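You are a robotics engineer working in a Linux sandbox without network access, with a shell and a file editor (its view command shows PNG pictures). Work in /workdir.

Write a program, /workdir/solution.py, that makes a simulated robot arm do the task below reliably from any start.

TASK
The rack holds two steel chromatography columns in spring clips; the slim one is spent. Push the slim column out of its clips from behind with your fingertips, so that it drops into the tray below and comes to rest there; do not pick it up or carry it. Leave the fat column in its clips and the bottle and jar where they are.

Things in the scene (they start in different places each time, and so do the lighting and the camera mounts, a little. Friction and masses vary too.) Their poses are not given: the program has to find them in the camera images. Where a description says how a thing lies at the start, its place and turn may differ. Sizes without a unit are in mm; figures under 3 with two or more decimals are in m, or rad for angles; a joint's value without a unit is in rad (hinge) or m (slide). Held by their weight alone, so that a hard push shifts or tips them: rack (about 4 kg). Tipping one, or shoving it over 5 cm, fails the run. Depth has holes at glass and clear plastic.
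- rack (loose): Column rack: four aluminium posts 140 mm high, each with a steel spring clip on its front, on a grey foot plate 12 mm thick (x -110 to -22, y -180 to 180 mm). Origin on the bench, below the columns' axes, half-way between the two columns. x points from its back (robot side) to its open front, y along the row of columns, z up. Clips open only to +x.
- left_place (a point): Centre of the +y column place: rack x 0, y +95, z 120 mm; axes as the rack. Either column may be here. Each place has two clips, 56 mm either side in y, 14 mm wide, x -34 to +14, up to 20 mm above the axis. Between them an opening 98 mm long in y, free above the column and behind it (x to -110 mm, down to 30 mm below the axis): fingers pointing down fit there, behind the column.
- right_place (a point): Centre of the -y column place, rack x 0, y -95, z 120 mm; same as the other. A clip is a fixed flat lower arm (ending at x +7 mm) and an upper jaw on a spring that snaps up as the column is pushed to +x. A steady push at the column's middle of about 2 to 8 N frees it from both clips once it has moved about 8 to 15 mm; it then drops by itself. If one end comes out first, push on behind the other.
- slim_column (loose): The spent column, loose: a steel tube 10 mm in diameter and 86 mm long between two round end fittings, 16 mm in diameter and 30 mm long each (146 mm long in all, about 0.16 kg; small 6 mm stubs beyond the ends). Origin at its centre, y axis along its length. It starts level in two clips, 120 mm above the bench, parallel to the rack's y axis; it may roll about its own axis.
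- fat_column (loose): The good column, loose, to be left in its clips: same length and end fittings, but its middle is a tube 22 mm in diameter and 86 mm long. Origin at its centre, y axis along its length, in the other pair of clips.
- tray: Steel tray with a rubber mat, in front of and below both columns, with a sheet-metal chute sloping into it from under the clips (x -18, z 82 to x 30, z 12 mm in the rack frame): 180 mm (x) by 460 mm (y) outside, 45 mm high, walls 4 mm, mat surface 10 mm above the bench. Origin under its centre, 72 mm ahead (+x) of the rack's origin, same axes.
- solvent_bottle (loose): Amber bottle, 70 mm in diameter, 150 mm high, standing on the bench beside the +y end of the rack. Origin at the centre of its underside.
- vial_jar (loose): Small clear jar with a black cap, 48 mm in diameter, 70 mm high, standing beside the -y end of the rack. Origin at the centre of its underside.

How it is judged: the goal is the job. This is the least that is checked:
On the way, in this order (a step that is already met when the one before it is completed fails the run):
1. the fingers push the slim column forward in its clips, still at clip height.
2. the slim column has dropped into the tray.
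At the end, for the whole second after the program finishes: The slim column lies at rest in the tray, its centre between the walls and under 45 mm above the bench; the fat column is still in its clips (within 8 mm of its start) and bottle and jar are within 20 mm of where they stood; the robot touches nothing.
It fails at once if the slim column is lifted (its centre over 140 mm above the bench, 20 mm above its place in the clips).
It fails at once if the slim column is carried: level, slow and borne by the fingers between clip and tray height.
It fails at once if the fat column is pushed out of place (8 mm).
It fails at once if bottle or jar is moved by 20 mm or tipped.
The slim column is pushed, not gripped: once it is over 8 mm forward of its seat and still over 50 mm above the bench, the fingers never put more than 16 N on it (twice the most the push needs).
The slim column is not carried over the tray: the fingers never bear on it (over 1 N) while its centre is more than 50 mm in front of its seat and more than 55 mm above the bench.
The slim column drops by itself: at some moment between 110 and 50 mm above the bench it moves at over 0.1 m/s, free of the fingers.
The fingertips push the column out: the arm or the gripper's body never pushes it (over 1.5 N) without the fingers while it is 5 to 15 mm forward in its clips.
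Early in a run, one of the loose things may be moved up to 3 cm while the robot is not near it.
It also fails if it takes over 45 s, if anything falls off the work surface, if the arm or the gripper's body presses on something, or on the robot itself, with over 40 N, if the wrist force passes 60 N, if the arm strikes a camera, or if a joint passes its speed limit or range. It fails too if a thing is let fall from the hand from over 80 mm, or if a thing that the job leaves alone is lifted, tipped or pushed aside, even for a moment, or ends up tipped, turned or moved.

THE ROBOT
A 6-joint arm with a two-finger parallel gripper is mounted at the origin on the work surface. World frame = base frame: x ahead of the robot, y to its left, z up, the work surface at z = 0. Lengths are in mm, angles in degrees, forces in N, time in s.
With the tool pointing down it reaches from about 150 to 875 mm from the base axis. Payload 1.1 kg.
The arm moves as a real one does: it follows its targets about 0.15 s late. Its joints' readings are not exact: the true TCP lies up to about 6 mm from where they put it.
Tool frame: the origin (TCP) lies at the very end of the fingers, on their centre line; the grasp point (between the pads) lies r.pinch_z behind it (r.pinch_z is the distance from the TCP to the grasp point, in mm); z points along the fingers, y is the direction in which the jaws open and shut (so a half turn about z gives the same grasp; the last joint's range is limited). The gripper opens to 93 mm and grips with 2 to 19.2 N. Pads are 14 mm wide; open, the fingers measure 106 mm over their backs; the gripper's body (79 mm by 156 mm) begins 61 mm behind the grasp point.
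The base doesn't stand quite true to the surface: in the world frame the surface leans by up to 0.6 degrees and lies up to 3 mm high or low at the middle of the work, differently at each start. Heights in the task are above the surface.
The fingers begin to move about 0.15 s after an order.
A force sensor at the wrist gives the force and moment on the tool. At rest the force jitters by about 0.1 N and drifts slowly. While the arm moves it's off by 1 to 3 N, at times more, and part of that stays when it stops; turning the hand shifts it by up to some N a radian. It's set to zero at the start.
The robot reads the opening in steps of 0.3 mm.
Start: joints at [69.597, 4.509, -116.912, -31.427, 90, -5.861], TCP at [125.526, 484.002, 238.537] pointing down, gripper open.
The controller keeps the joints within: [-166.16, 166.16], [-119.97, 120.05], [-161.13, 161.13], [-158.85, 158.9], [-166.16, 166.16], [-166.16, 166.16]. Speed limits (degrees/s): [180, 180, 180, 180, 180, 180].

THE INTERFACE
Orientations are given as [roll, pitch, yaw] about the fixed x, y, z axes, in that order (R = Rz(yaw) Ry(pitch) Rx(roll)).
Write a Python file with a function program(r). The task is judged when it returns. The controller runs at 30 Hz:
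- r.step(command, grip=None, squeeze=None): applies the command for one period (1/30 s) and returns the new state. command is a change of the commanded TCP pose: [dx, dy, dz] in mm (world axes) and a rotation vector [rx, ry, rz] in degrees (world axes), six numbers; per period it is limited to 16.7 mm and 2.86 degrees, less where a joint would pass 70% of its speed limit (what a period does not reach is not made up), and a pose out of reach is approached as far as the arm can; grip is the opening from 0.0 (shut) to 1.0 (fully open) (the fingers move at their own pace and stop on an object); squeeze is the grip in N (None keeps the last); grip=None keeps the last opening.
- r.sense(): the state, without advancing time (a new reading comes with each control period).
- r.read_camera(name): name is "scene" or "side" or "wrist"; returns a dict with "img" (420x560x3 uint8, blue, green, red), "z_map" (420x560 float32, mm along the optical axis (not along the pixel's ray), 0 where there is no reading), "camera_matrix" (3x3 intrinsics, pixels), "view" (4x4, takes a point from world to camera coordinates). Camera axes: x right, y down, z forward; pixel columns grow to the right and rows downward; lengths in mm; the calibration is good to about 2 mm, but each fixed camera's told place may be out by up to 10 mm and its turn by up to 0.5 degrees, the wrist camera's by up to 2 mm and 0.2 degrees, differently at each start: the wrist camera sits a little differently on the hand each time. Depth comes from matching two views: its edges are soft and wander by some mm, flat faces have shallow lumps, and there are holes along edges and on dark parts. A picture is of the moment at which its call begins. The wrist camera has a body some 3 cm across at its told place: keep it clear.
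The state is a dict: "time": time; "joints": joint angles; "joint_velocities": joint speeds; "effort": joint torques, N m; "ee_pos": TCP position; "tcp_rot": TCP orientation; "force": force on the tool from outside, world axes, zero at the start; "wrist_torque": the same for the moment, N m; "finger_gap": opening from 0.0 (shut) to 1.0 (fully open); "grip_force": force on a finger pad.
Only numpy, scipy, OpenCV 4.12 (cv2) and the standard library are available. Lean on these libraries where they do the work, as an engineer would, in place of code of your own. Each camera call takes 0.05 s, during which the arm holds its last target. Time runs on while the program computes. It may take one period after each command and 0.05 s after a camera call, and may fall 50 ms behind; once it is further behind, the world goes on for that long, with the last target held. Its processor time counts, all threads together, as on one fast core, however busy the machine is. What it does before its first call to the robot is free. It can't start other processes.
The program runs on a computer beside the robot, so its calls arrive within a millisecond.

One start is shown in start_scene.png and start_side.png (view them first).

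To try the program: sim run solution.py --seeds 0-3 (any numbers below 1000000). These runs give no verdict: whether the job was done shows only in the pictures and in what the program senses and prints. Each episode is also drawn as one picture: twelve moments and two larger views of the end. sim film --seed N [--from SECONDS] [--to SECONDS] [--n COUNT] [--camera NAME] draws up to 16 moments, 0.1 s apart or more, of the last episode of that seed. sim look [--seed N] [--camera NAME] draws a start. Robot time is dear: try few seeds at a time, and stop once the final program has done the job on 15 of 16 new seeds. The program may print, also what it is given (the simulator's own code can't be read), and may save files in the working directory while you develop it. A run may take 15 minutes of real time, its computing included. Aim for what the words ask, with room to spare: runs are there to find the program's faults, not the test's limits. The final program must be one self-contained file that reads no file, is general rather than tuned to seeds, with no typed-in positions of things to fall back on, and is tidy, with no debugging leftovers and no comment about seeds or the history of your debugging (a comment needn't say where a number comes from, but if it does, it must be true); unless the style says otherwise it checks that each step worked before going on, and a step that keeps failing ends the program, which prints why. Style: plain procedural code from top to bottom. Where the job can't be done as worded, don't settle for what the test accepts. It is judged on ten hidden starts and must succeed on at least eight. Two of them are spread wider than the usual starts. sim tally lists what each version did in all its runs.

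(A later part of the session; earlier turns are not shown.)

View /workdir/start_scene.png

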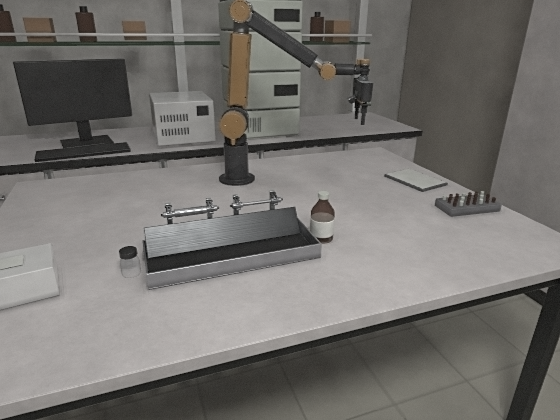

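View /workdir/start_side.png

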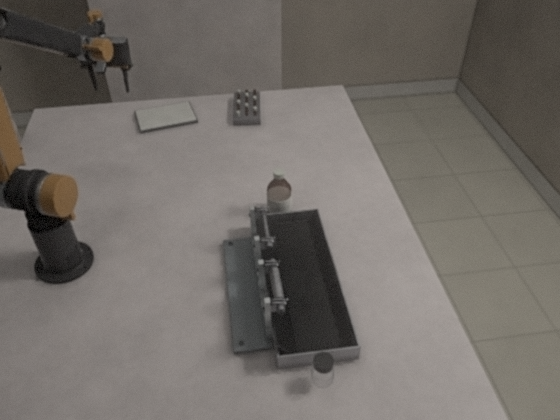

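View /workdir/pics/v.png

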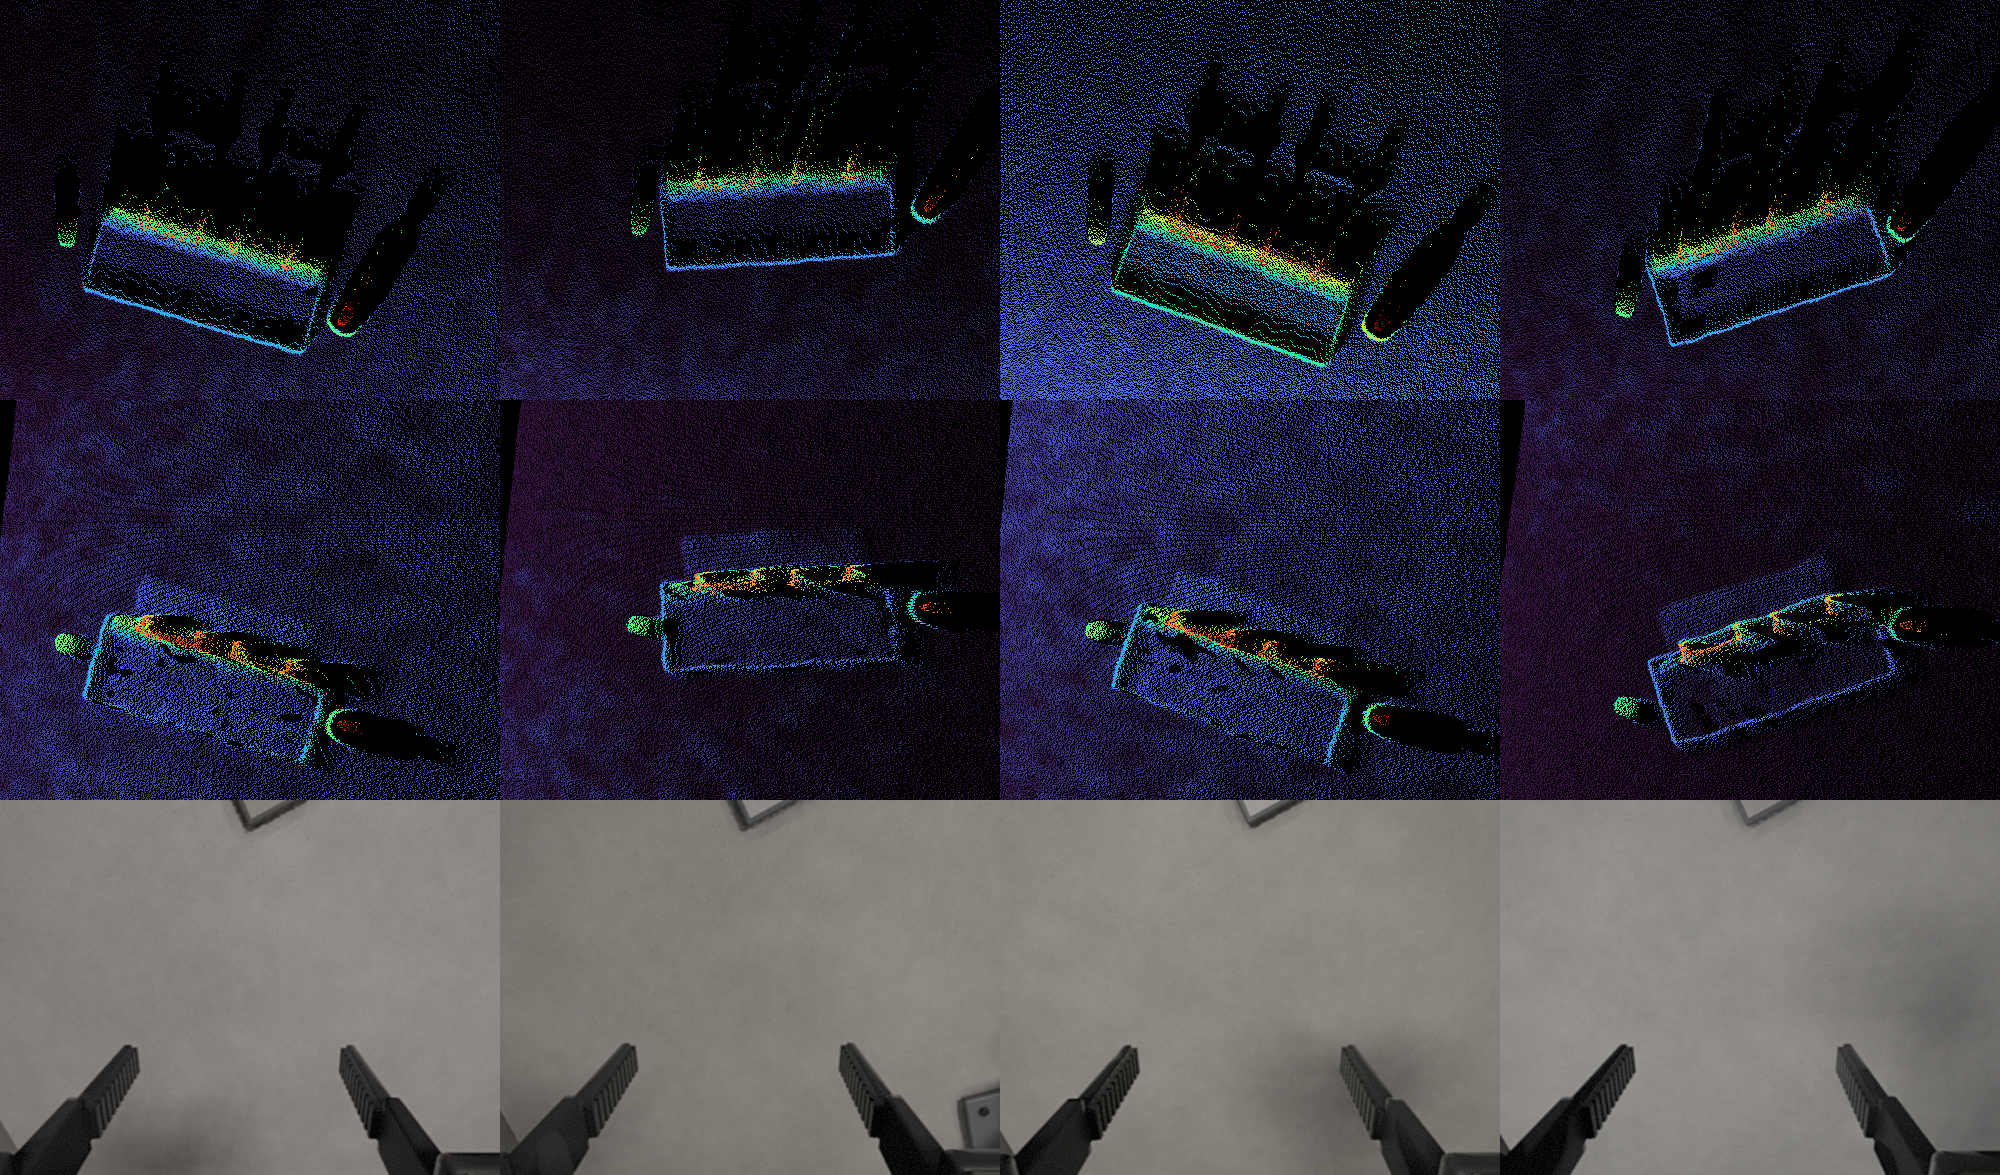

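```bash
cd /workdir; cat > base.py <<'E'
import cv2
import numpy as np
from scipy.optimize import least_squares
from scipy.spatial.transform import Rotation

RATE = 30
PLACE_Y = (95.0, -95.0)
CLIP_Y = (-151.0, -39.0, 39.0, 151.0)

def cloud(shot):
    depth, K = shot["z_map"], shot["camera_matrix"]
    v, u = np.nonzero(depth > 0)
    rays = np.c_[(u - K[0, 2]) / K[0, 0], (v - K[1, 2]) / K[1, 1], np.ones(len(u))]
    to_world = np.linalg.inv(shot["view"])
    return rays * depth[v, u, None] @ to_world[:3, :3].T + to_world[:3, 3]

def fit_bench(points):
    low = points[np.abs(points[:, 2]) < 35]
    low = low[::max(1, len(low) // 3000)]
    A = np.c_[low[:, :2], np.ones(len(low))]
    return least_squares(lambda c: A @ c - low[:, 2], [0, 0, np.median(low[:, 2])], jac=lambda c: A.copy(), loss="cauchy", f_scale=2.0, x_scale="jac").x

def turn(yaw):
    return Rotation.from_euler("z", yaw).as_matrix()[:2, :2]

def coarse(shots):
    cell, corner, size, half = 6.0, np.array([-180.0, -840.0]), (220, 280), 52
    pts = []
    for shot in shots:
        p = cloud(shot)
        reach = np.hypot(p[:, 0], p[:, 1])
        p = p[(p[:, 0] > 50) & (reach > 140) & (reach < 950)]
        b = fit_bench(p)
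        p[:, 2] -= p[:, :2] @ b[:2] + b[2]
        pts.append(p)
    pts = np.vstack(pts)
    layers = [((25, 55), [[(12, -228), (160, -228), (160, 228), (12, 228), (12, -228)]]),
              ((60, 90), [[(-12, -225), (-12, 225)]]),
              ((105, 150), [[(-30, y), (10, y)] for y in CLIP_Y] + [[(0, y - 70), (0, y + 70)] for y in PLACE_Y])]
    maps = []
    for (lo, hi), _ in layers:
        q = pts[(pts[:, 2] > lo) & (pts[:, 2] < hi)]
        n = np.histogram2d(*((q[:, :2] - corner) / cell + .5).T, bins=size, range=[(0, size[0]), (0, size[1])])[0]
        maps.append(cv2.GaussianBlur(np.minimum(n / 3, 1).astype(np.float32), (0, 0), 1.0))
    best = (-1,)
    for yaw in np.radians(np.arange(-75, 76, 3)):
        score = 0
        for m, (_, lines) in zip(maps, layers):
            t = np.zeros((2 * half + 1,) * 2, np.float32)
            cv2.polylines(t, [np.int32(np.round(np.array(l) @ turn(yaw).T / cell + half))[:, ::-1].copy() for l in lines], False, 1.0, 2)
            t /= t.sum()
            score = score + cv2.matchTemplate(m, t - cv2.GaussianBlur(t, (0, 0), 6), cv2.TM_CCORR)
        _, s, _, (j, i) = cv2.minMaxLoc(score)
        if s > best[0]:
            best = (s, *(corner + (np.array([i, j]) + half) * cell), yaw)
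    return best
E
cat > t1.py <<'E'
from base import *; import pickle,glob,time
for f in sorted(glob.glob("data/p_*")):
    d=pickle.load(open(f,"rb")); t=time.process_time()
    print(np.round(coarse([d["scene"],d["side"]]),2),time.process_time()-t, np.round(coarse([d["scene"]]),2), np.round(coarse([d["side"]]),2))
E
python3 t1.py
cat base.py - > probe2.py <<'E'
import pickle
def move(r, cmd, pos, yaw, speed=300, grip=None):
    R1 = Rotation.from_euler("xyz", [np.pi, 0, yaw])
    d = np.r_[pos - cmd["pos"], (R1 * cmd["rot"].inv()).as_rotvec(degrees=True)]
    T = max(0.4, 1.57 * np.linalg.norm(d[:3]) / speed, 1.57 * np.linalg.norm(d[3:]) / 60)
    s = (1 - np.cos(np.linspace(0, np.pi, int(T * RATE) + 2))) / 2
    for k in np.diff(s): r.step(d * k, grip=grip)
    cmd.update(pos=pos, rot=R1)
    for _ in range(12): st=r.step(np.zeros(6))
    print(st["time"], st["ee_pos"]-pos, st["tcp_rot"], st["joints"], st["force"])
def program(r):
    np.set_printoptions(precision=2, suppress=True)
    s=r.sense(); cmd=dict(pos=s["ee_pos"],rot=Rotation.from_euler("xyz",s["tcp_rot"],degrees=True))
    d={n:r.read_camera(n) for n in ("scene","side")}
    c=coarse(list(d.values())); print(c); d["c"]=c
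    W=lambda x,y,z: np.r_[np.array(c[1:3])+turn(c[3])@[x,y],z]
    move(r,cmd,W(-10,0,260),c[3]); d["w0"]=r.read_camera("wrist"); d["w0b"]=r.read_camera("wrist")
    move(r,cmd,W(-30,95,180),c[3],grip=0.5); d["w1"]=r.read_camera("wrist"); d["s1"]=r.sense()
    move(r,cmd,W(-30,-95,180),c[3]); d["w2"]=r.read_camera("wrist"); d["s2"]=r.sense()
    pickle.dump(d,open("data/w_%d.pkl"%int(abs(d["scene"]["view"][0,3])*1000),"wb"))
E
```

```text
[ 1.28e+00  5.94e+02 -6.60e+01 -2.60e-01] 0.559516606 [ 1.13e+00  5.88e+02 -7.20e+01 -3.10e-01] [ 8.40e-01  6.06e+02 -6.60e+01 -2.60e-01]
[1.25e+00 4.62e+02 5.40e+01 5.00e-02] 0.5448005670000002 [1.02e+00 4.62e+02 5.40e+01 5.00e-02] [7.00e-01 4.68e+02 5.40e+01 5.00e-02]
[ 1.38e+00  6.06e+02 -6.00e+00 -3.70e-01] 0.6394459100000001 [ 1.17e+00  6.06e+02 -6.00e+00 -3.70e-01] [ 7.6e-01  6.0e+02 -6.0e+00 -3.1e-01]
[1.33e+00 5.64e+02 1.80e+01 3.10e-01] 0.549951922 [1.14e+00 5.64e+02 1.80e+01 3.10e-01] [6.3e-01 5.7e+02 1.8e+01 3.1e-01]
```

```bash
cd /workdir; sim run probe2.py --seeds 0-3; cat > v2.py <<'E'
from base import *; import pickle,glob
rows=[]
for f in sorted(glob.glob("data/w_*")):
    d=pickle.load(open(f,"rb")); row=[]
    for n in("w0","w1"):
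        c=d[n]; H=np.full(c["z_map"].shape,-50.); H[c["z_map"]>0]=cloud(c)[:,2]
        im=cv2.applyColorMap(np.clip((H+10)/170*255,0,255).astype(np.uint8),cv2.COLORMAP_TURBO); im[H==-50]=0
        row+=[c["img"],im]
    rows.append(np.hstack(row))
cv2.imwrite("pics/v.png",np.vstack(rows))
E
python3 v2.py
```

View /workdir/pics/v.png

```text
seed 0: ran (8.21 s, 0.17 s of it while the program computed)
  peaks (forces smoothed over 0.04 s; joint_speed as a share of its limit): {'wrist_N': 0.92, 'joint_speed': 0.22}
  printed:
    (1.3830736875534058, np.float64(606.0), np.float64(-6.0), np.float64(-0.3665191429188092))
    4.2417 [0.15 0.79 1.06] [179.99  -0.16 -20.98] [ -5.05  15.92 -99.2  -25.27  89.95  15.94] [ 1.38 -2.33  0.24]
    5.4083 [0.28 0.01 1.51] [-180.     -0.19  -21.05] [   3.97   24.72 -100.84  -35.73   89.92   25.02] [ 1.49 -2.43 -0.02]
    6.8583 [0.34 1.13 0.85] [179.98  -0.14 -20.95] [ -13.96   16.47 -113.07  -39.68   89.96    6.99] [ 1.19 -2.32 -0.13]
seed 1: ran (7.96 s, 0.16 s of it while the program computed)
  peaks (forces smoothed over 0.04 s; joint_speed as a share of its limit): {'wrist_N': 0.88, 'joint_speed': 0.22}
  printed:
    (1.3273861408233643, np.float64(564.0), np.float64(18.0), np.float64(0.3141592653589793))
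    3.9917 [-0.    0.37  0.52] [179.99  -0.09  18.02] [  -3.71   10.31 -106.38  -26.78   90.02  -21.73] [-1.41  0.2  -0.17]
    5.1583 [ 0.48 -0.25  0.94] [179.99  -0.14  17.95] [   5.35   12.21 -118.79  -41.13   90.02  -12.6 ] [-1.13 -0.22  0.06]
    6.6083 [0.01 0.75 0.52] [179.98  -0.09  18.05] [ -13.29   18.94 -109.61  -38.64   90.02  -31.35] [-1.07  0.09 -0.09]
seed 2: ran (8.39 s, 0.16 s of it while the program computed)
  peaks (forces smoothed over 0.04 s; joint_speed as a share of its limit): {'wrist_N': 0.9, 'joint_speed': 0.23}
  printed:
    (1.277190923690796, np.float64(594.0), np.float64(-66.0), np.float64(-0.2617993877991494))
    4.425 [0.02 0.35 0.53] [179.99  -0.09 -14.99] [ -11.14   14.76 -100.79  -25.64   89.99    3.85] [-0.81 -0.43  0.47]
    5.5917 [ 0.32 -0.43  1.12] [-179.99   -0.15  -15.05] [  -1.74   21.32 -106.05  -37.52   89.97   13.31] [-0.94 -0.27 -0.04]
    7.0417 [0.19 0.74 0.34] [179.98  -0.07 -14.95] [ -20.66   17.79 -111.3   -39.16   89.99   -5.71] [-0.62 -0.61 -0.03]
seed 3: ran (7.47 s, 0.17 s of it while the program computed)
  peaks (forces smoothed over 0.04 s; joint_speed as a share of its limit): {'wrist_N': 0.88, 'joint_speed': 0.24}
  printed:
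    (1.2547447681427002, np.float64(462.0), np.float64(54.0), np.float64(0.05235987755982989))
    3.5 [-0.06  0.41  0.48] [180.    -0.09   3.03] [   0.36   -3.84 -121.48  -27.74   90.     -2.67] [-0.17 -0.66 -0.53]
    4.6667 [ 0.51 -0.24  1.04] [-180.     -0.16    2.94] [  12.5     3.82 -128.82  -42.8    89.98    9.56] [-0.02 -0.51 -0.2 ]
    6.1167 [0.   0.68 0.44] [179.98  -0.1    3.06] [ -12.14    2.07 -130.8   -42.98   90.    -15.2 ] [-0.19 -0.46 -0.37]
seed 0 drawn, picture: /workdir/pics/film_8_0.png
seed 1 drawn, picture: /workdir/pics/film_8_1.png
seed 2 drawn, picture: /workdir/pics/film_8_2.png
seed 3 drawn, picture: /workdir/pics/film_8_3.png
4 run
```

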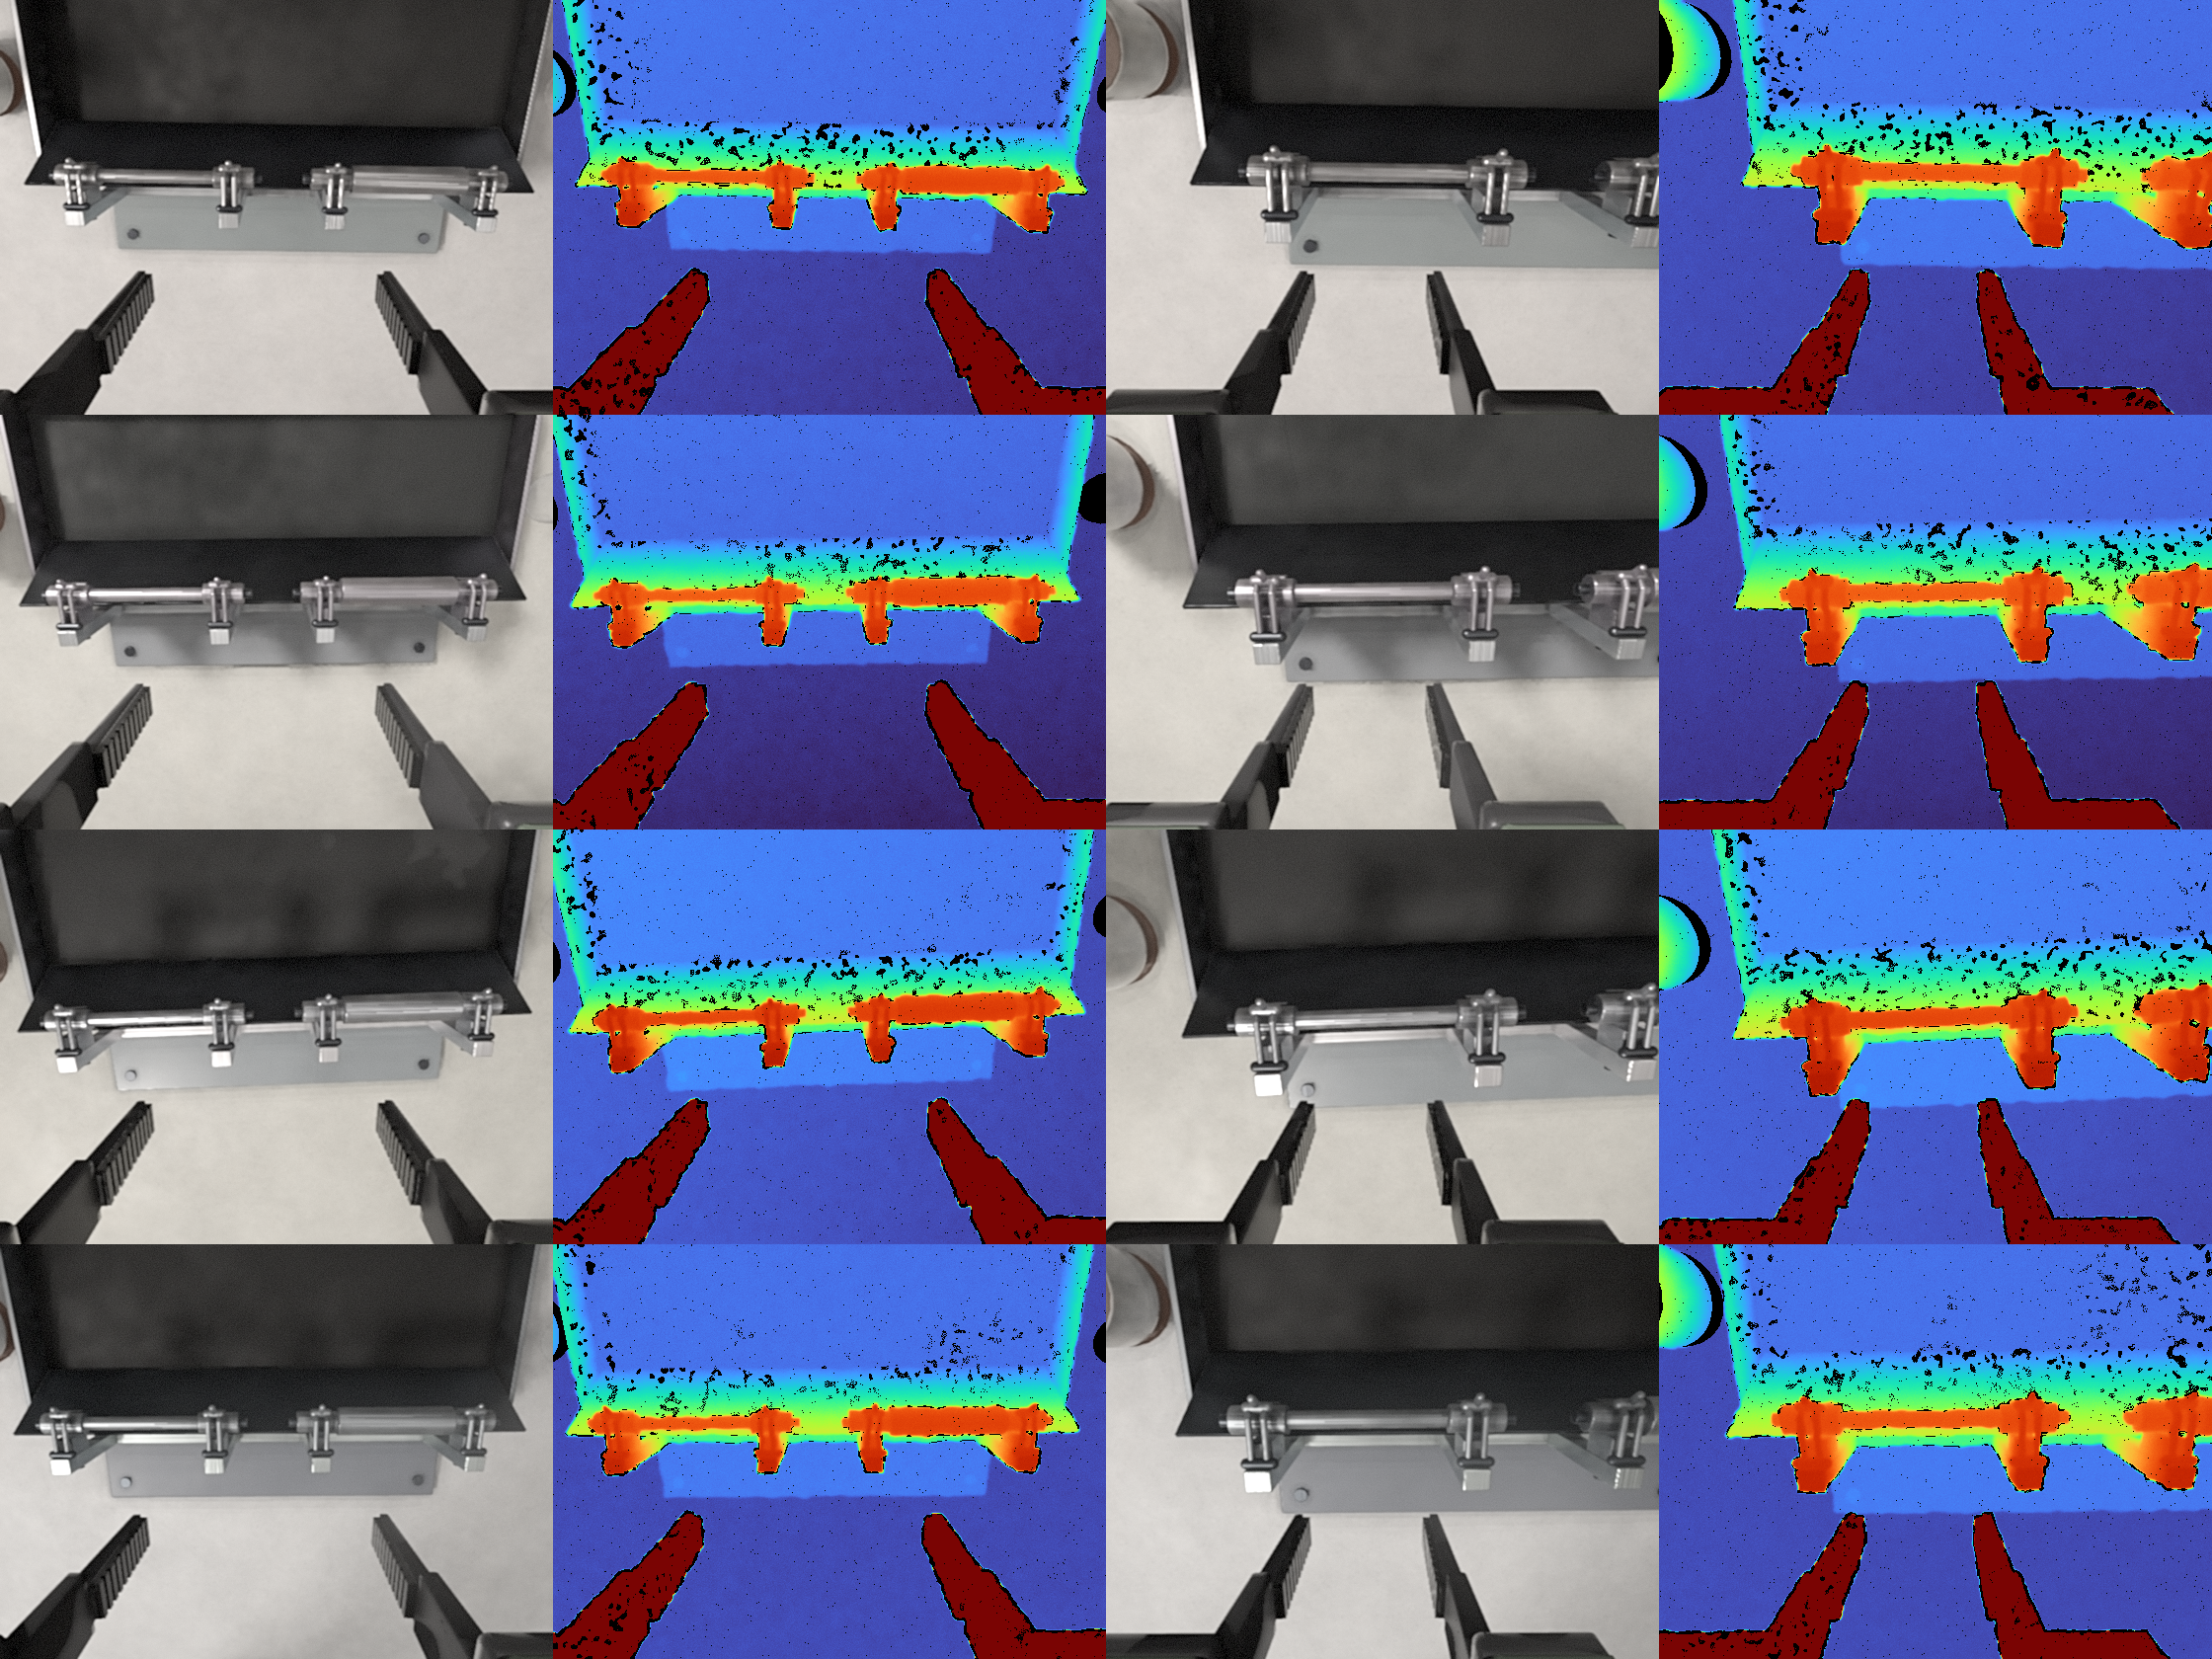

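```bash
cd /workdir; cat > v3.py <<'E'
from base import *; import pickle,glob
def sc(a,b,ra,rb,k=4):
    im=np.full((int((rb[1]-rb[0])*k),int((ra[1]-ra[0])*k),3),255,np.uint8)
    for g in range(-300,300,10):
        c=(150,150,255) if g in(0,120) else (225,225,225)
        cv2.line(im,(int((g-ra[0])*k),0),(int((g-ra[0])*k),9999),c); cv2.line(im,(0,int((rb[1]-g)*k)),(9999,int((rb[1]-g)*k)),c)
    m=(a>ra[0])&(a<ra[1])&(b>rb[0])&(b<rb[1]); im[((rb[1]-b[m])*k).astype(int),((a[m]-ra[0])*k).astype(int)]=0
    im[:,0]=0; im[0]=0
    return im
rows=[]
for f in sorted(glob.glob("data/w_*")):
    d=pickle.load(open(f,"rb")); c=d["c"]; row=[]
    for n,y in(("w0",95),("w1",95),("w2",-95)):
        p=cloud(d[n]); p[:,:2]=(p[:,:2]-c[1:3])@turn(c[3])
        b=fit_bench(p[p[:,0]<-130]); 
        m=abs(p[:,1]-y)<30; q=p[m]; t=q[(q[:,2]>108)&(q[:,2]<150)]
        print(n,b.round(4),np.percentile(t[:,2],[50,90]).round(1),np.percentile(t[:,0],[5,50,95]).round(1), "mat",np.median(p[(abs(p[:,0]-80)<30)&m,2]).round(1))
        if n!="w0": row.append(sc(q[:,0],q[:,2],(-50,50),(50,150)))
        if n=="w1":
            q=p[(p[:,2]>110)&(p[:,2]<155)]; row.append(sc(q[:,1]-y,q[:,0],(-90,90),(-60,40)))
    s=d["s1"]; p=(cloud(d["w1"])-s["ee_pos"])@Rotation.from_euler("xyz",s["tcp_rot"],degrees=True).as_matrix()
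    p=p[p[:,2]<15]; row+=[sc(p[:,1],-p[:,2],(-60,60),(-20,80)),sc(p[:,0],-p[:,2],(-20,40),(-20,80))]
    rows.append(np.hstack(row))
cv2.imwrite("pics/v.png",np.vstack(rows))
E
python3 v3.py
```

View /workdir/pics/v.png

```text
w0 [0.007  0.0069 2.3208] [126.6 128.1] [-0.3  6.1  8.9] mat 13.3
w1 [0.0059 0.0082 2.1449] [126.9 128.2] [0.3 6.3 9.4] mat 13.5
w2 [0.007  0.0057 2.0561] [130.6 132.3] [-6.2  3.9 11.2] mat 12.0
w0 [0.0166 0.0045 0.466 ] [124.7 126. ] [-4.5  2.6  5.4] mat 12.0
w1 [0.0155 0.0061 0.0258] [124.6 125.9] [-2.6  3.2  6.3] mat 11.8
w2 [0.0161 0.0029 0.3529] [129.4 131.1] [-3.8  6.2 13.7] mat 11.4
w0 [4.2000e-03 1.0700e-02 6.4129e+00] [131.  132.6] [-9.6 -2.   1.2] mat 17.5
w1 [3.1000e-03 1.1800e-02 5.9622e+00] [131.1 132.4] [-8.4 -1.6  1.7] mat 17.2
w2 [3.6000e-03 9.6000e-03 6.5224e+00] [135.1 136.6] [-4.5  5.7 13.2] mat 15.9
w0 [-1.7000e-03  9.0000e-04  3.2915e+00] [127.2 128.6] [-2.9  4.3  7.5] mat 13.2
w1 [-2.3000e-03  2.2000e-03  2.9528e+00] [127.1 128.4] [-0.7  5.   8.1] mat 13.0
w2 [-3.100e-03 -3.000e-04  3.028e+00] [132.4 134. ] [-3.5  6.7 14.2] mat 12.9
```

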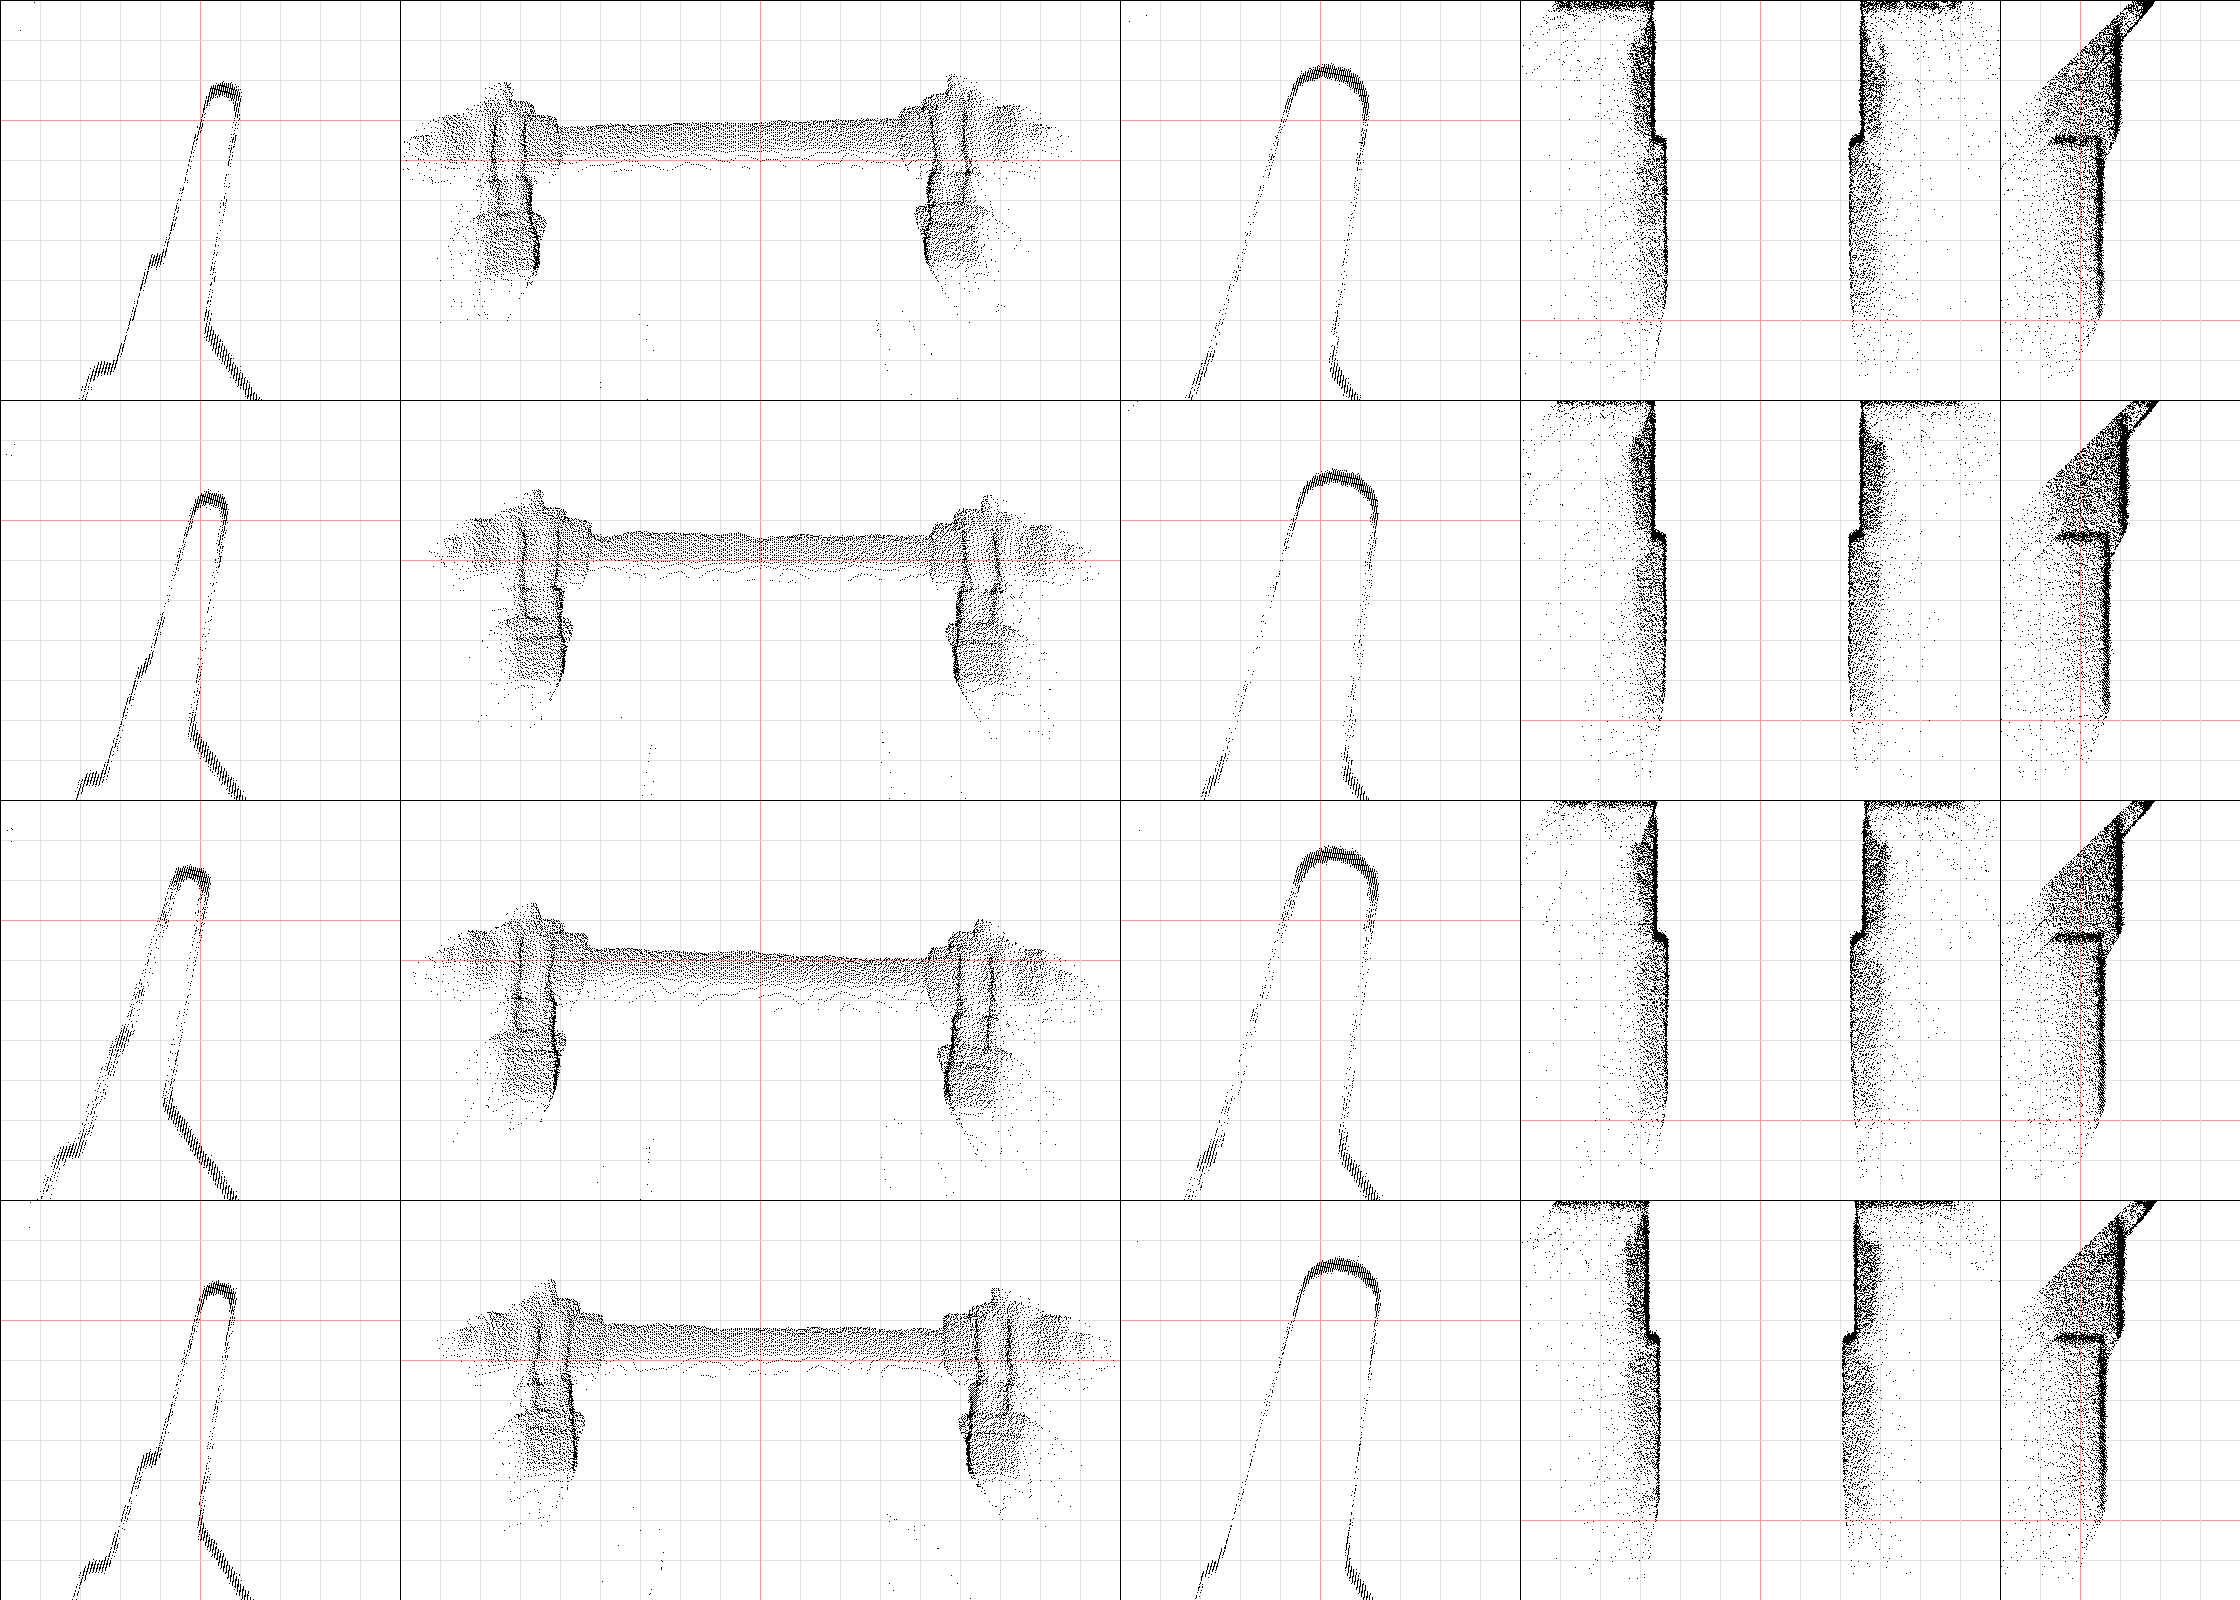

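```bash
cd /workdir; cat > solution.py <<'E'
"""Push the slim chromatography column out of its clips, so that it drops into the tray.

The fixed cameras find the rack roughly. The wrist camera then measures both columns, and two
spread fingertips go down behind the slim one and push it forward. A last look confirms that it
lies still in the tray.

Lengths are in mm, forces in N, angles in rad. A frame is (x, y, z, yaw) in the world.
"""
import cv2
import numpy as np
from scipy.optimize import least_squares
from scipy.spatial import cKDTree
from scipy.spatial.transform import Rotation

RATE = 30
LAST_TIME = 42.0
TRIES = 3

# Rack and tray, in the rack's frame.
PLACE_Y = (95.0, -95.0)
AXIS_Z = 120.0
CLIP_Y = 56.0
SLIM_DIAMETER, FAT_DIAMETER = 10.0, 22.0

# Plan views of the rack and tray: (lowest z, highest z, polylines).
TRAY_PLAN = (25, 55, [[(12, -228), (160, -228), (160, 228), (12, 228), (12, -228)]])
CHUTE_PLAN = (60, 90, [[(-12, -225), (-12, 225)]])
RACK_PLAN = (108, 155, [[(0, y - 70), (0, y + 70)] for y in PLACE_Y]
             + [[(-30, y + c), (10, y + c)] for y in PLACE_Y for c in (-CLIP_Y, CLIP_Y)])

# TCP position, in the rack's frame, from which the wrist camera sees all of rack and tray.
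VIEWPOINT = (20.0, 0.0, 275.0)

# The push: TCP coordinates from the centre of the seated column.
HOVER_Z, PUSH_Z = 55.0, -13.0
START_X, END_X = -28.0, 14.0
PUSH_GRIP = 60.0 / 93.0
END_PUSH_Y = 35.0
PUSH_FORCE, BUMP_FORCE = 13.0, 8.0


def to_world(frame, points):
    return Rotation.from_euler("z", frame[3]).apply(points) + frame[:3]


def to_frame(frame, points):
    return Rotation.from_euler("z", -frame[3]).apply(points - frame[:3])


def shifted(frame, offset, turn=0.0):
    return np.r_[to_world(frame, offset), frame[3] + turn]


def read_points(r, camera):
    """Take a depth picture and return it as world points."""
    shot = r.read_camera(camera)
    depth, k = shot["z_map"], shot["camera_matrix"]
    v, u = np.nonzero(depth > 0)
    rays = np.c_[(u - k[0, 2]) / k[0, 0], (v - k[1, 2]) / k[1, 1], np.ones(len(u))]
    pose = np.linalg.inv(shot["view"])
    return (rays * depth[v, u, None]) @ pose[:3, :3].T + pose[:3, 3]


def level(points):
    """Keep the points ahead of the robot, with z made the height above the bench."""
    reach = np.hypot(points[:, 0], points[:, 1])
    points = points[(points[:, 0] > 50) & (reach > 140) & (reach < 1000)]
    low = points[np.abs(points[:, 2]) < 35][::10]
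    if len(low) < 100:
        return points[:0]
    plane = least_squares(lambda c: low[:, :2] @ c[:2] + c[2] - low[:, 2],
                          [0, 0, np.median(low[:, 2])], loss="cauchy", f_scale=2, x_scale="jac").x
    points[:, 2] -= points[:, :2] @ plane[:2] + plane[2]
    return points


def match_plans(points, plans, centre, search, cell, yaws):
    """Return the rack frame near centre at which the plan views fit best, and its score (to 1)."""
    half = int(max(np.hypot(*p) for *_, lines in plans for line in lines for p in line) / cell) + 6
    span = int(search / cell)
    edges = (np.arange(-half - span, half + span + 2) - 0.5) * cell
    maps = []
    for low, high, _ in plans:
        layer = points[(points[:, 2] > low) & (points[:, 2] < high), :2] - centre
        count = np.histogram2d(layer[:, 1], layer[:, 0], bins=(edges, edges))[0]
        maps.append(cv2.GaussianBlur(np.float32(np.minimum(count / 3, 1)), (0, 0), 1))
    best_frame, best_score = None, -np.inf
    for yaw in yaws:
        turn = Rotation.from_euler("z", yaw).as_matrix()[:2, :2]
        scores = 0
        for seen, (_, _, lines) in zip(maps, plans):
            model = np.zeros((2 * half + 1, 2 * half + 1), np.float32)
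            pixels = [np.int32(np.round(np.array(line) @ turn.T / cell + half)) for line in lines]
            cv2.polylines(model, pixels, False, 1.0, 2)
            model = (model - cv2.GaussianBlur(model, (0, 0), 6)) / model.sum()
            scores = scores + cv2.matchTemplate(seen, model, cv2.TM_CCORR) / len(plans)
        _, score, _, peak = cv2.minMaxLoc(scores)
        if score > best_score:
            best_frame, best_score = np.r_[centre + (np.array(peak) - span) * cell, 0, yaw], score
    return best_frame, best_score


def find_rack(r):
    """Find the rack roughly with the two fixed cameras."""
    for _ in range(TRIES):
        points = np.vstack([level(read_points(r, name)) for name in ("scene", "side")])
        rack, score = match_plans(points, [TRAY_PLAN, CHUTE_PLAN, RACK_PLAN], np.zeros(2),
                                  search=850, cell=6, yaws=np.radians(np.arange(-75, 76, 3)))
        if score > 0.2:
            return rack
    raise RuntimeError("the fixed cameras do not show the rack")


def measure_column(points, place):
    """Return the frame and diameter of the column seated near place, or (None, None)."""
    local = to_frame(place, points)
    x, y, z = local[(np.abs(local) < (45, 75, 35)).all(axis=1)].T
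    tube = (np.abs(x) < 20) & (np.abs(y) < 33) & (z > -12)
    if tube.sum() < 200:
        return None, None
    top = np.percentile(z[tube], 85)
    tube &= z > top - 7
    slope, axis_x = np.polyfit(y[tube], x[tube], 1)
    back, front = np.percentile(x[tube] - slope * y[tube] - axis_x, [2, 98])
    clips = [(np.abs(y - c) < 18) & (x < axis_x - 14) & (z > top) for c in (-CLIP_Y, CLIP_Y)]
    if min(clip.sum() for clip in clips) < 40:
        return None, None
    right, left = (np.percentile(y[clip], [5, 95]).mean() for clip in clips)
    diameter = min((SLIM_DIAMETER, FAT_DIAMETER), key=lambda d: abs(0.9 * d - (front - back)))
    if abs(left - right - 2 * CLIP_Y) > 7 or abs(0.9 * diameter - (front - back)) > 4.5:
        return None, None
    middle = (left + right) / 2
    centre = (axis_x + slope * middle + (back + front) / 2, middle, top - diameter / 2)
    return shifted(place, centre, -np.arctan(slope)), diameter


def wait(r, seconds):
    for _ in range(round(seconds * RATE)):
        r.step(np.zeros(6))


def move(r, frame, offset, speed, grip=None, force_limit=20.0):
    """Move the TCP straight to offset in frame, fingers down and jaws along the frame's y.

    Returns False, after backing off a little, if the force changes by more than force_limit.
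    """
    target = to_world(frame, offset)
    facing = Rotation.from_euler("xyz", [np.pi, 0, frame[3]])
    for _ in range(TRIES):
        start = r.sense()
        travel = target - start["ee_pos"]
        held = Rotation.from_euler("xyz", start["tcp_rot"], degrees=True)
        turn = (facing * held.inv()).as_rotvec(degrees=True)
        seconds = max(0.3, np.linalg.norm(travel) / speed, np.linalg.norm(turn) / 45)
        shares = np.diff(1 - np.cos(np.linspace(0, np.pi, int(seconds * RATE) + 2))) / 2
        commands = np.outer(shares, np.r_[travel, turn])
        for i, command in enumerate(commands):
            state = r.step(command, grip=grip)
            if np.linalg.norm(state["force"] - start["force"]) > force_limit:
                lead = start["ee_pos"] + commands[:i + 1, :3].sum(axis=0) - state["ee_pos"]
                r.step(np.r_[-1.5 * lead, 0, 0, 0])
                wait(r, 0.4)
                return False
        wait(r, 0.4)
        if np.linalg.norm(r.sense()["ee_pos"] - target) < 3:
            return True
    raise RuntimeError(f"the arm does not reach {target.round()}")


def move_freely(r, frame, offset, speed, grip=None):
    if not move(r, frame, offset, speed, grip):
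        raise RuntimeError("the hand met something where the way should be free")


def survey(r, rack):
    """Look from above: return the rack's frame, the columns' frames by diameter, and the points."""
    move_freely(r, rack, VIEWPOINT, 250, grip=1.0)
    points = read_points(r, "wrist")
    found, score = match_plans(points, [RACK_PLAN], rack[:2], search=60, cell=2.5,
                               yaws=rack[3] + np.radians(np.arange(-15, 16)))
    if score < 0.2:
        return rack, {}, points
    columns = {}
    for y in PLACE_Y:
        frame, diameter = measure_column(points, shifted(found, (0, y, AXIS_Z)))
        if frame is not None:
            columns[diameter] = frame
    return found, columns, points


def approach(r, rack):
    """Tell the columns apart, hover behind the slim one and measure it again from close by."""
    for _ in range(TRIES):
        guess = rack
        rack, columns, points = survey(r, guess)
        if len(columns) < 2 or np.linalg.norm(rack[:2] - guess[:2]) > 20:
            continue
        seat, fat = columns[SLIM_DIAMETER], columns[FAT_DIAMETER]
        rack[2] = (seat[2] + fat[2]) / 2 - AXIS_Z
        move_freely(r, seat, (START_X, 0, HOVER_Z), 150, grip=PUSH_GRIP)
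        close, diameter = measure_column(read_points(r, "wrist"), seat)
        if diameter == SLIM_DIAMETER and np.linalg.norm(close[:3] - seat[:3]) < 6:
            return rack, close, fat, points
    raise RuntimeError("the wrist camera does not show one slim and one fat column in the clips")


def push(r, seat, y, grip):
    """Lower the fingers behind the column at y, push forward through the clips and withdraw."""
    move_freely(r, seat, (START_X, y, HOVER_Z), 150, grip=grip)
    for _ in range(2 * RATE):
        if abs(r.step(np.zeros(6))["finger_gap"] - grip) < 0.03:
            break
    else:
        raise RuntimeError("the fingers do not reach the opening for the push")
    if not move(r, seat, (START_X, y, PUSH_Z), 50, force_limit=BUMP_FORCE):
        print("The fingers met something on the way down.")
    else:
        if not move(r, seat, (END_X, y, PUSH_Z), 18, force_limit=PUSH_FORCE):
            print("The push was stopped at its force limit.")
        move_freely(r, seat, (START_X, y, PUSH_Z), 80)
    move_freely(r, seat, (START_X, y, HOVER_Z), 120)


def find_in_tray(points, rack, empty_tray):
    """Return the two ends (rack x, y) of a column lying in the once empty tray, or None."""
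    local = to_frame(rack, points)
    local = local[(np.abs(local - (82, 0, 27)) < (76, 226, 12)).all(axis=1)]
    new = local[np.isinf(empty_tray.query(local, distance_upper_bound=4)[0]), :2]
    if len(new) < 150:
        return None
    along, centre = cv2.fitLine(np.float32(new), cv2.DIST_HUBER, 0, 0.01, 0.01).reshape(2, 2)
    along = along * np.copysign(1, along[1])
    on_line = new[np.abs((new - centre) @ (-along[1], along[0])) < 10]
    if len(on_line) < 150:
        return None
    ends = np.percentile((on_line - centre) @ along, [2, 98])
    return centre + np.outer(ends, along) if 90 < ends[1] - ends[0] < 190 else None


def held_ends(points, seat):
    """Return the sides (-1, +1 along y) on which the column still shows beside its clip."""
    local = to_frame(seat, points)
    return [side for side in (-1, 1)
            if (np.abs(local - (5, side * END_PUSH_Y, 0)) < (20, 6, 18)).all(axis=1).sum() > 40]


def push_out(r, rack, seat, empty_tray):
    """Push until the slim column shows in the tray; an end left in its clip gets its own push."""
    ends = [-1, 1]
    for _ in range(TRIES):
        if r.sense()["time"] > LAST_TIME - 10:
            break
        if len(ends) == 2:
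            push(r, seat, 0.0, PUSH_GRIP)
        elif ends:
            push(r, seat, ends[0] * END_PUSH_Y, 0.0)
        move_freely(r, rack, VIEWPOINT, 150, grip=1.0)
        points = read_points(r, "wrist")
        ends = held_ends(points, seat)
        if not ends and find_in_tray(points, rack, empty_tray) is not None:
            return
        print(f"No column seen in the tray; {len(ends)} of its ends still in the clips.")
    raise RuntimeError("the slim column stays in its clips" if ends
                       else "the slim column has left its clips but does not show in the tray")


def wait_for_rest(r, rack, empty_tray):
    """Watch the column in the tray until it lies still, and return its centre (rack x, y)."""
    before = None
    while r.sense()["time"] < LAST_TIME:
        now = find_in_tray(read_points(r, "wrist"), rack, empty_tray)
        if now is not None and before is not None and np.abs(now - before).max() < 1.5:
            return now.mean(axis=0)
        before = now
        wait(r, 1.0)
    raise RuntimeError("the slim column was not seen to come to rest in the tray")


def check_fat_column(r, fat):
    for _ in range(TRIES):
        now, diameter = measure_column(read_points(r, "wrist"), fat)
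        if diameter == FAT_DIAMETER and np.linalg.norm(now[:3] - fat[:3]) < 5:
            return
    raise RuntimeError("the fat column no longer shows in its place")


def program(r):
    try:
        rack = find_rack(r)
        rack, seat, fat, points = approach(r, rack)
        print(f"The slim column is at {seat[:3].round()}, turned {np.degrees(seat[3]):.0f} degrees.")
        empty_tray = cKDTree(to_frame(rack, points), balanced_tree=False)
        push_out(r, rack, seat, empty_tray)
        x, y = wait_for_rest(r, rack, empty_tray)
        check_fat_column(r, fat)
        print(f"Done: the slim column lies in the tray at rack x {x:.0f}, y {y:.0f}; "
              "the fat one is in its clips.")
    except RuntimeError as why:
        print(f"Stopped: {why}.")
E
cat > t2.py <<'E'
from solution import *; import pickle,glob,time
np.set_printoptions(precision=3, suppress=True)
class R:
    def read_camera(s,n): return d[n]
r=R()
for f in sorted(glob.glob("data/w_*")):
    d=pickle.load(open(f,"rb")); rack=find_rack(r); p=read_points(r,"w0")
    fo,sc=match_plans(p,[RACK_PLAN],rack[:2],60,2.5,rack[3]+np.radians(np.arange(-15,16))); print(rack,fo,sc)
    for y,n in zip(PLACE_Y,("w1","w2")):
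        a=measure_column(p,shifted(fo,(0,y,120))); print("  ",a,measure_column(read_points(r,n),a[0]))
E
python3 t2.py
cat > trace.txt <<'E'

import pickle
_program = program
class Rec:
    def __init__(s, r): s.r=r; s.log=[]; s.shots=[]; s.pinch_z=r.pinch_z
    def sense(s): return s.r.sense()
    def step(s,*a,**k):
        st=s.r.step(*a,**k); s.log.append(st); return st
    def read_camera(s,n):
        c=s.r.read_camera(n); s.shots.append((n,s.r.sense()["time"],c)); return c
def program(r):
    q=Rec(r); _program(q)
    n="data/r_%d.pkl"%int(abs(q.shots[0][2]["view"][0,3])*1000); print(n)
    pickle.dump((q.log,q.shots),open(n,"wb"))
E
```

```text
[594.    -66.      0.     -0.262] [594.    -73.5     0.     -0.279] 0.4850538671016693
   (array([621.365,  16.408, 122.796,  -0.272]), 10.0) (array([621.774,  17.081, 122.938,  -0.284]), 10.0)
   (array([ 570.421, -165.212,  121.079,   -0.286]), 22.0) (array([ 569.404, -166.512,  121.06 ,   -0.279]), 22.0)
[462.     54.      0.      0.052] [464.5   54.     0.     0.07] 0.487939715385437
   (array([458.81 , 148.463, 120.812,   0.071]), 10.0) (array([459.268, 149.215, 120.64 ,   0.066]), 10.0)
   (array([472.012, -39.725, 119.684,   0.073]), 22.0) (array([471.704, -41.047, 119.836,   0.07 ]), 22.0)
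[606.     -6.      0.     -0.367] [606.     -6.      0.     -0.332] 0.4895014464855194
   (array([636.919,  82.483, 127.304,  -0.326]), 10.0) (array([637.353,  82.431, 127.152,  -0.328]), 10.0)
   (array([576.027, -96.603, 125.011,  -0.33 ]), 22.0) (array([575.419, -97.668, 125.397,  -0.333]), 22.0)
[564.     18.      0.      0.314] [566.5    23.      0.      0.332] 0.4878491461277008
   (array([537.095, 112.079, 123.363,   0.33 ]), 10.0) (array([537.537, 112.754, 123.195,   0.325]), 10.0)
   (array([597.59 , -66.775, 122.799,   0.327]), 22.0) (array([597.539, -68.198, 122.805,   0.323]), 22.0)
```

```bash
cd /workdir; cat solution.py trace.txt > dev.py; sim run dev.py --seeds 3-5
```

```text
seed 3: ran (15.69 s, 0.33 s of it while the program computed)
  peaks (forces smoothed over 0.04 s; joint_speed as a share of its limit): {'wrist_N': 3.62, 'joint_speed': 0.3}
  printed:
    The slim column is at [459. 149. 121.], turned 4 degrees.
    Done: the slim column lies in the tray at rack x 125, y 97; the fat one is in its clips.
    data/r_183036.pkl
seed 4: ran (15.96 s, 0.33 s of it while the program computed)
  peaks (forces smoothed over 0.04 s; joint_speed as a share of its limit): {'wrist_N': 3.86, 'joint_speed': 0.3}
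  printed:
    The slim column is at [546.  95. 125.], turned -17 degrees.
    Done: the slim column lies in the tray at rack x 148, y 98; the fat one is in its clips.
    data/r_198328.pkl
seed 5: ran (15.57 s, 0.28 s of it while the program computed)
  peaks (forces smoothed over 0.04 s; joint_speed as a share of its limit): {'wrist_N': 3.81, 'joint_speed': 0.29}
  printed:
    The slim column is at [473.  -1. 121.], turned -8 degrees.
    Done: the slim column lies in the tray at rack x 146, y -91; the fat one is in its clips.
    data/r_189649.pkl
seed 3 drawn, picture: /workdir/pics/film_11_3.png
seed 4 drawn, picture: /workdir/pics/film_11_4.png
seed 5 drawn, picture: /workdir/pics/film_11_5.png
3 run
```

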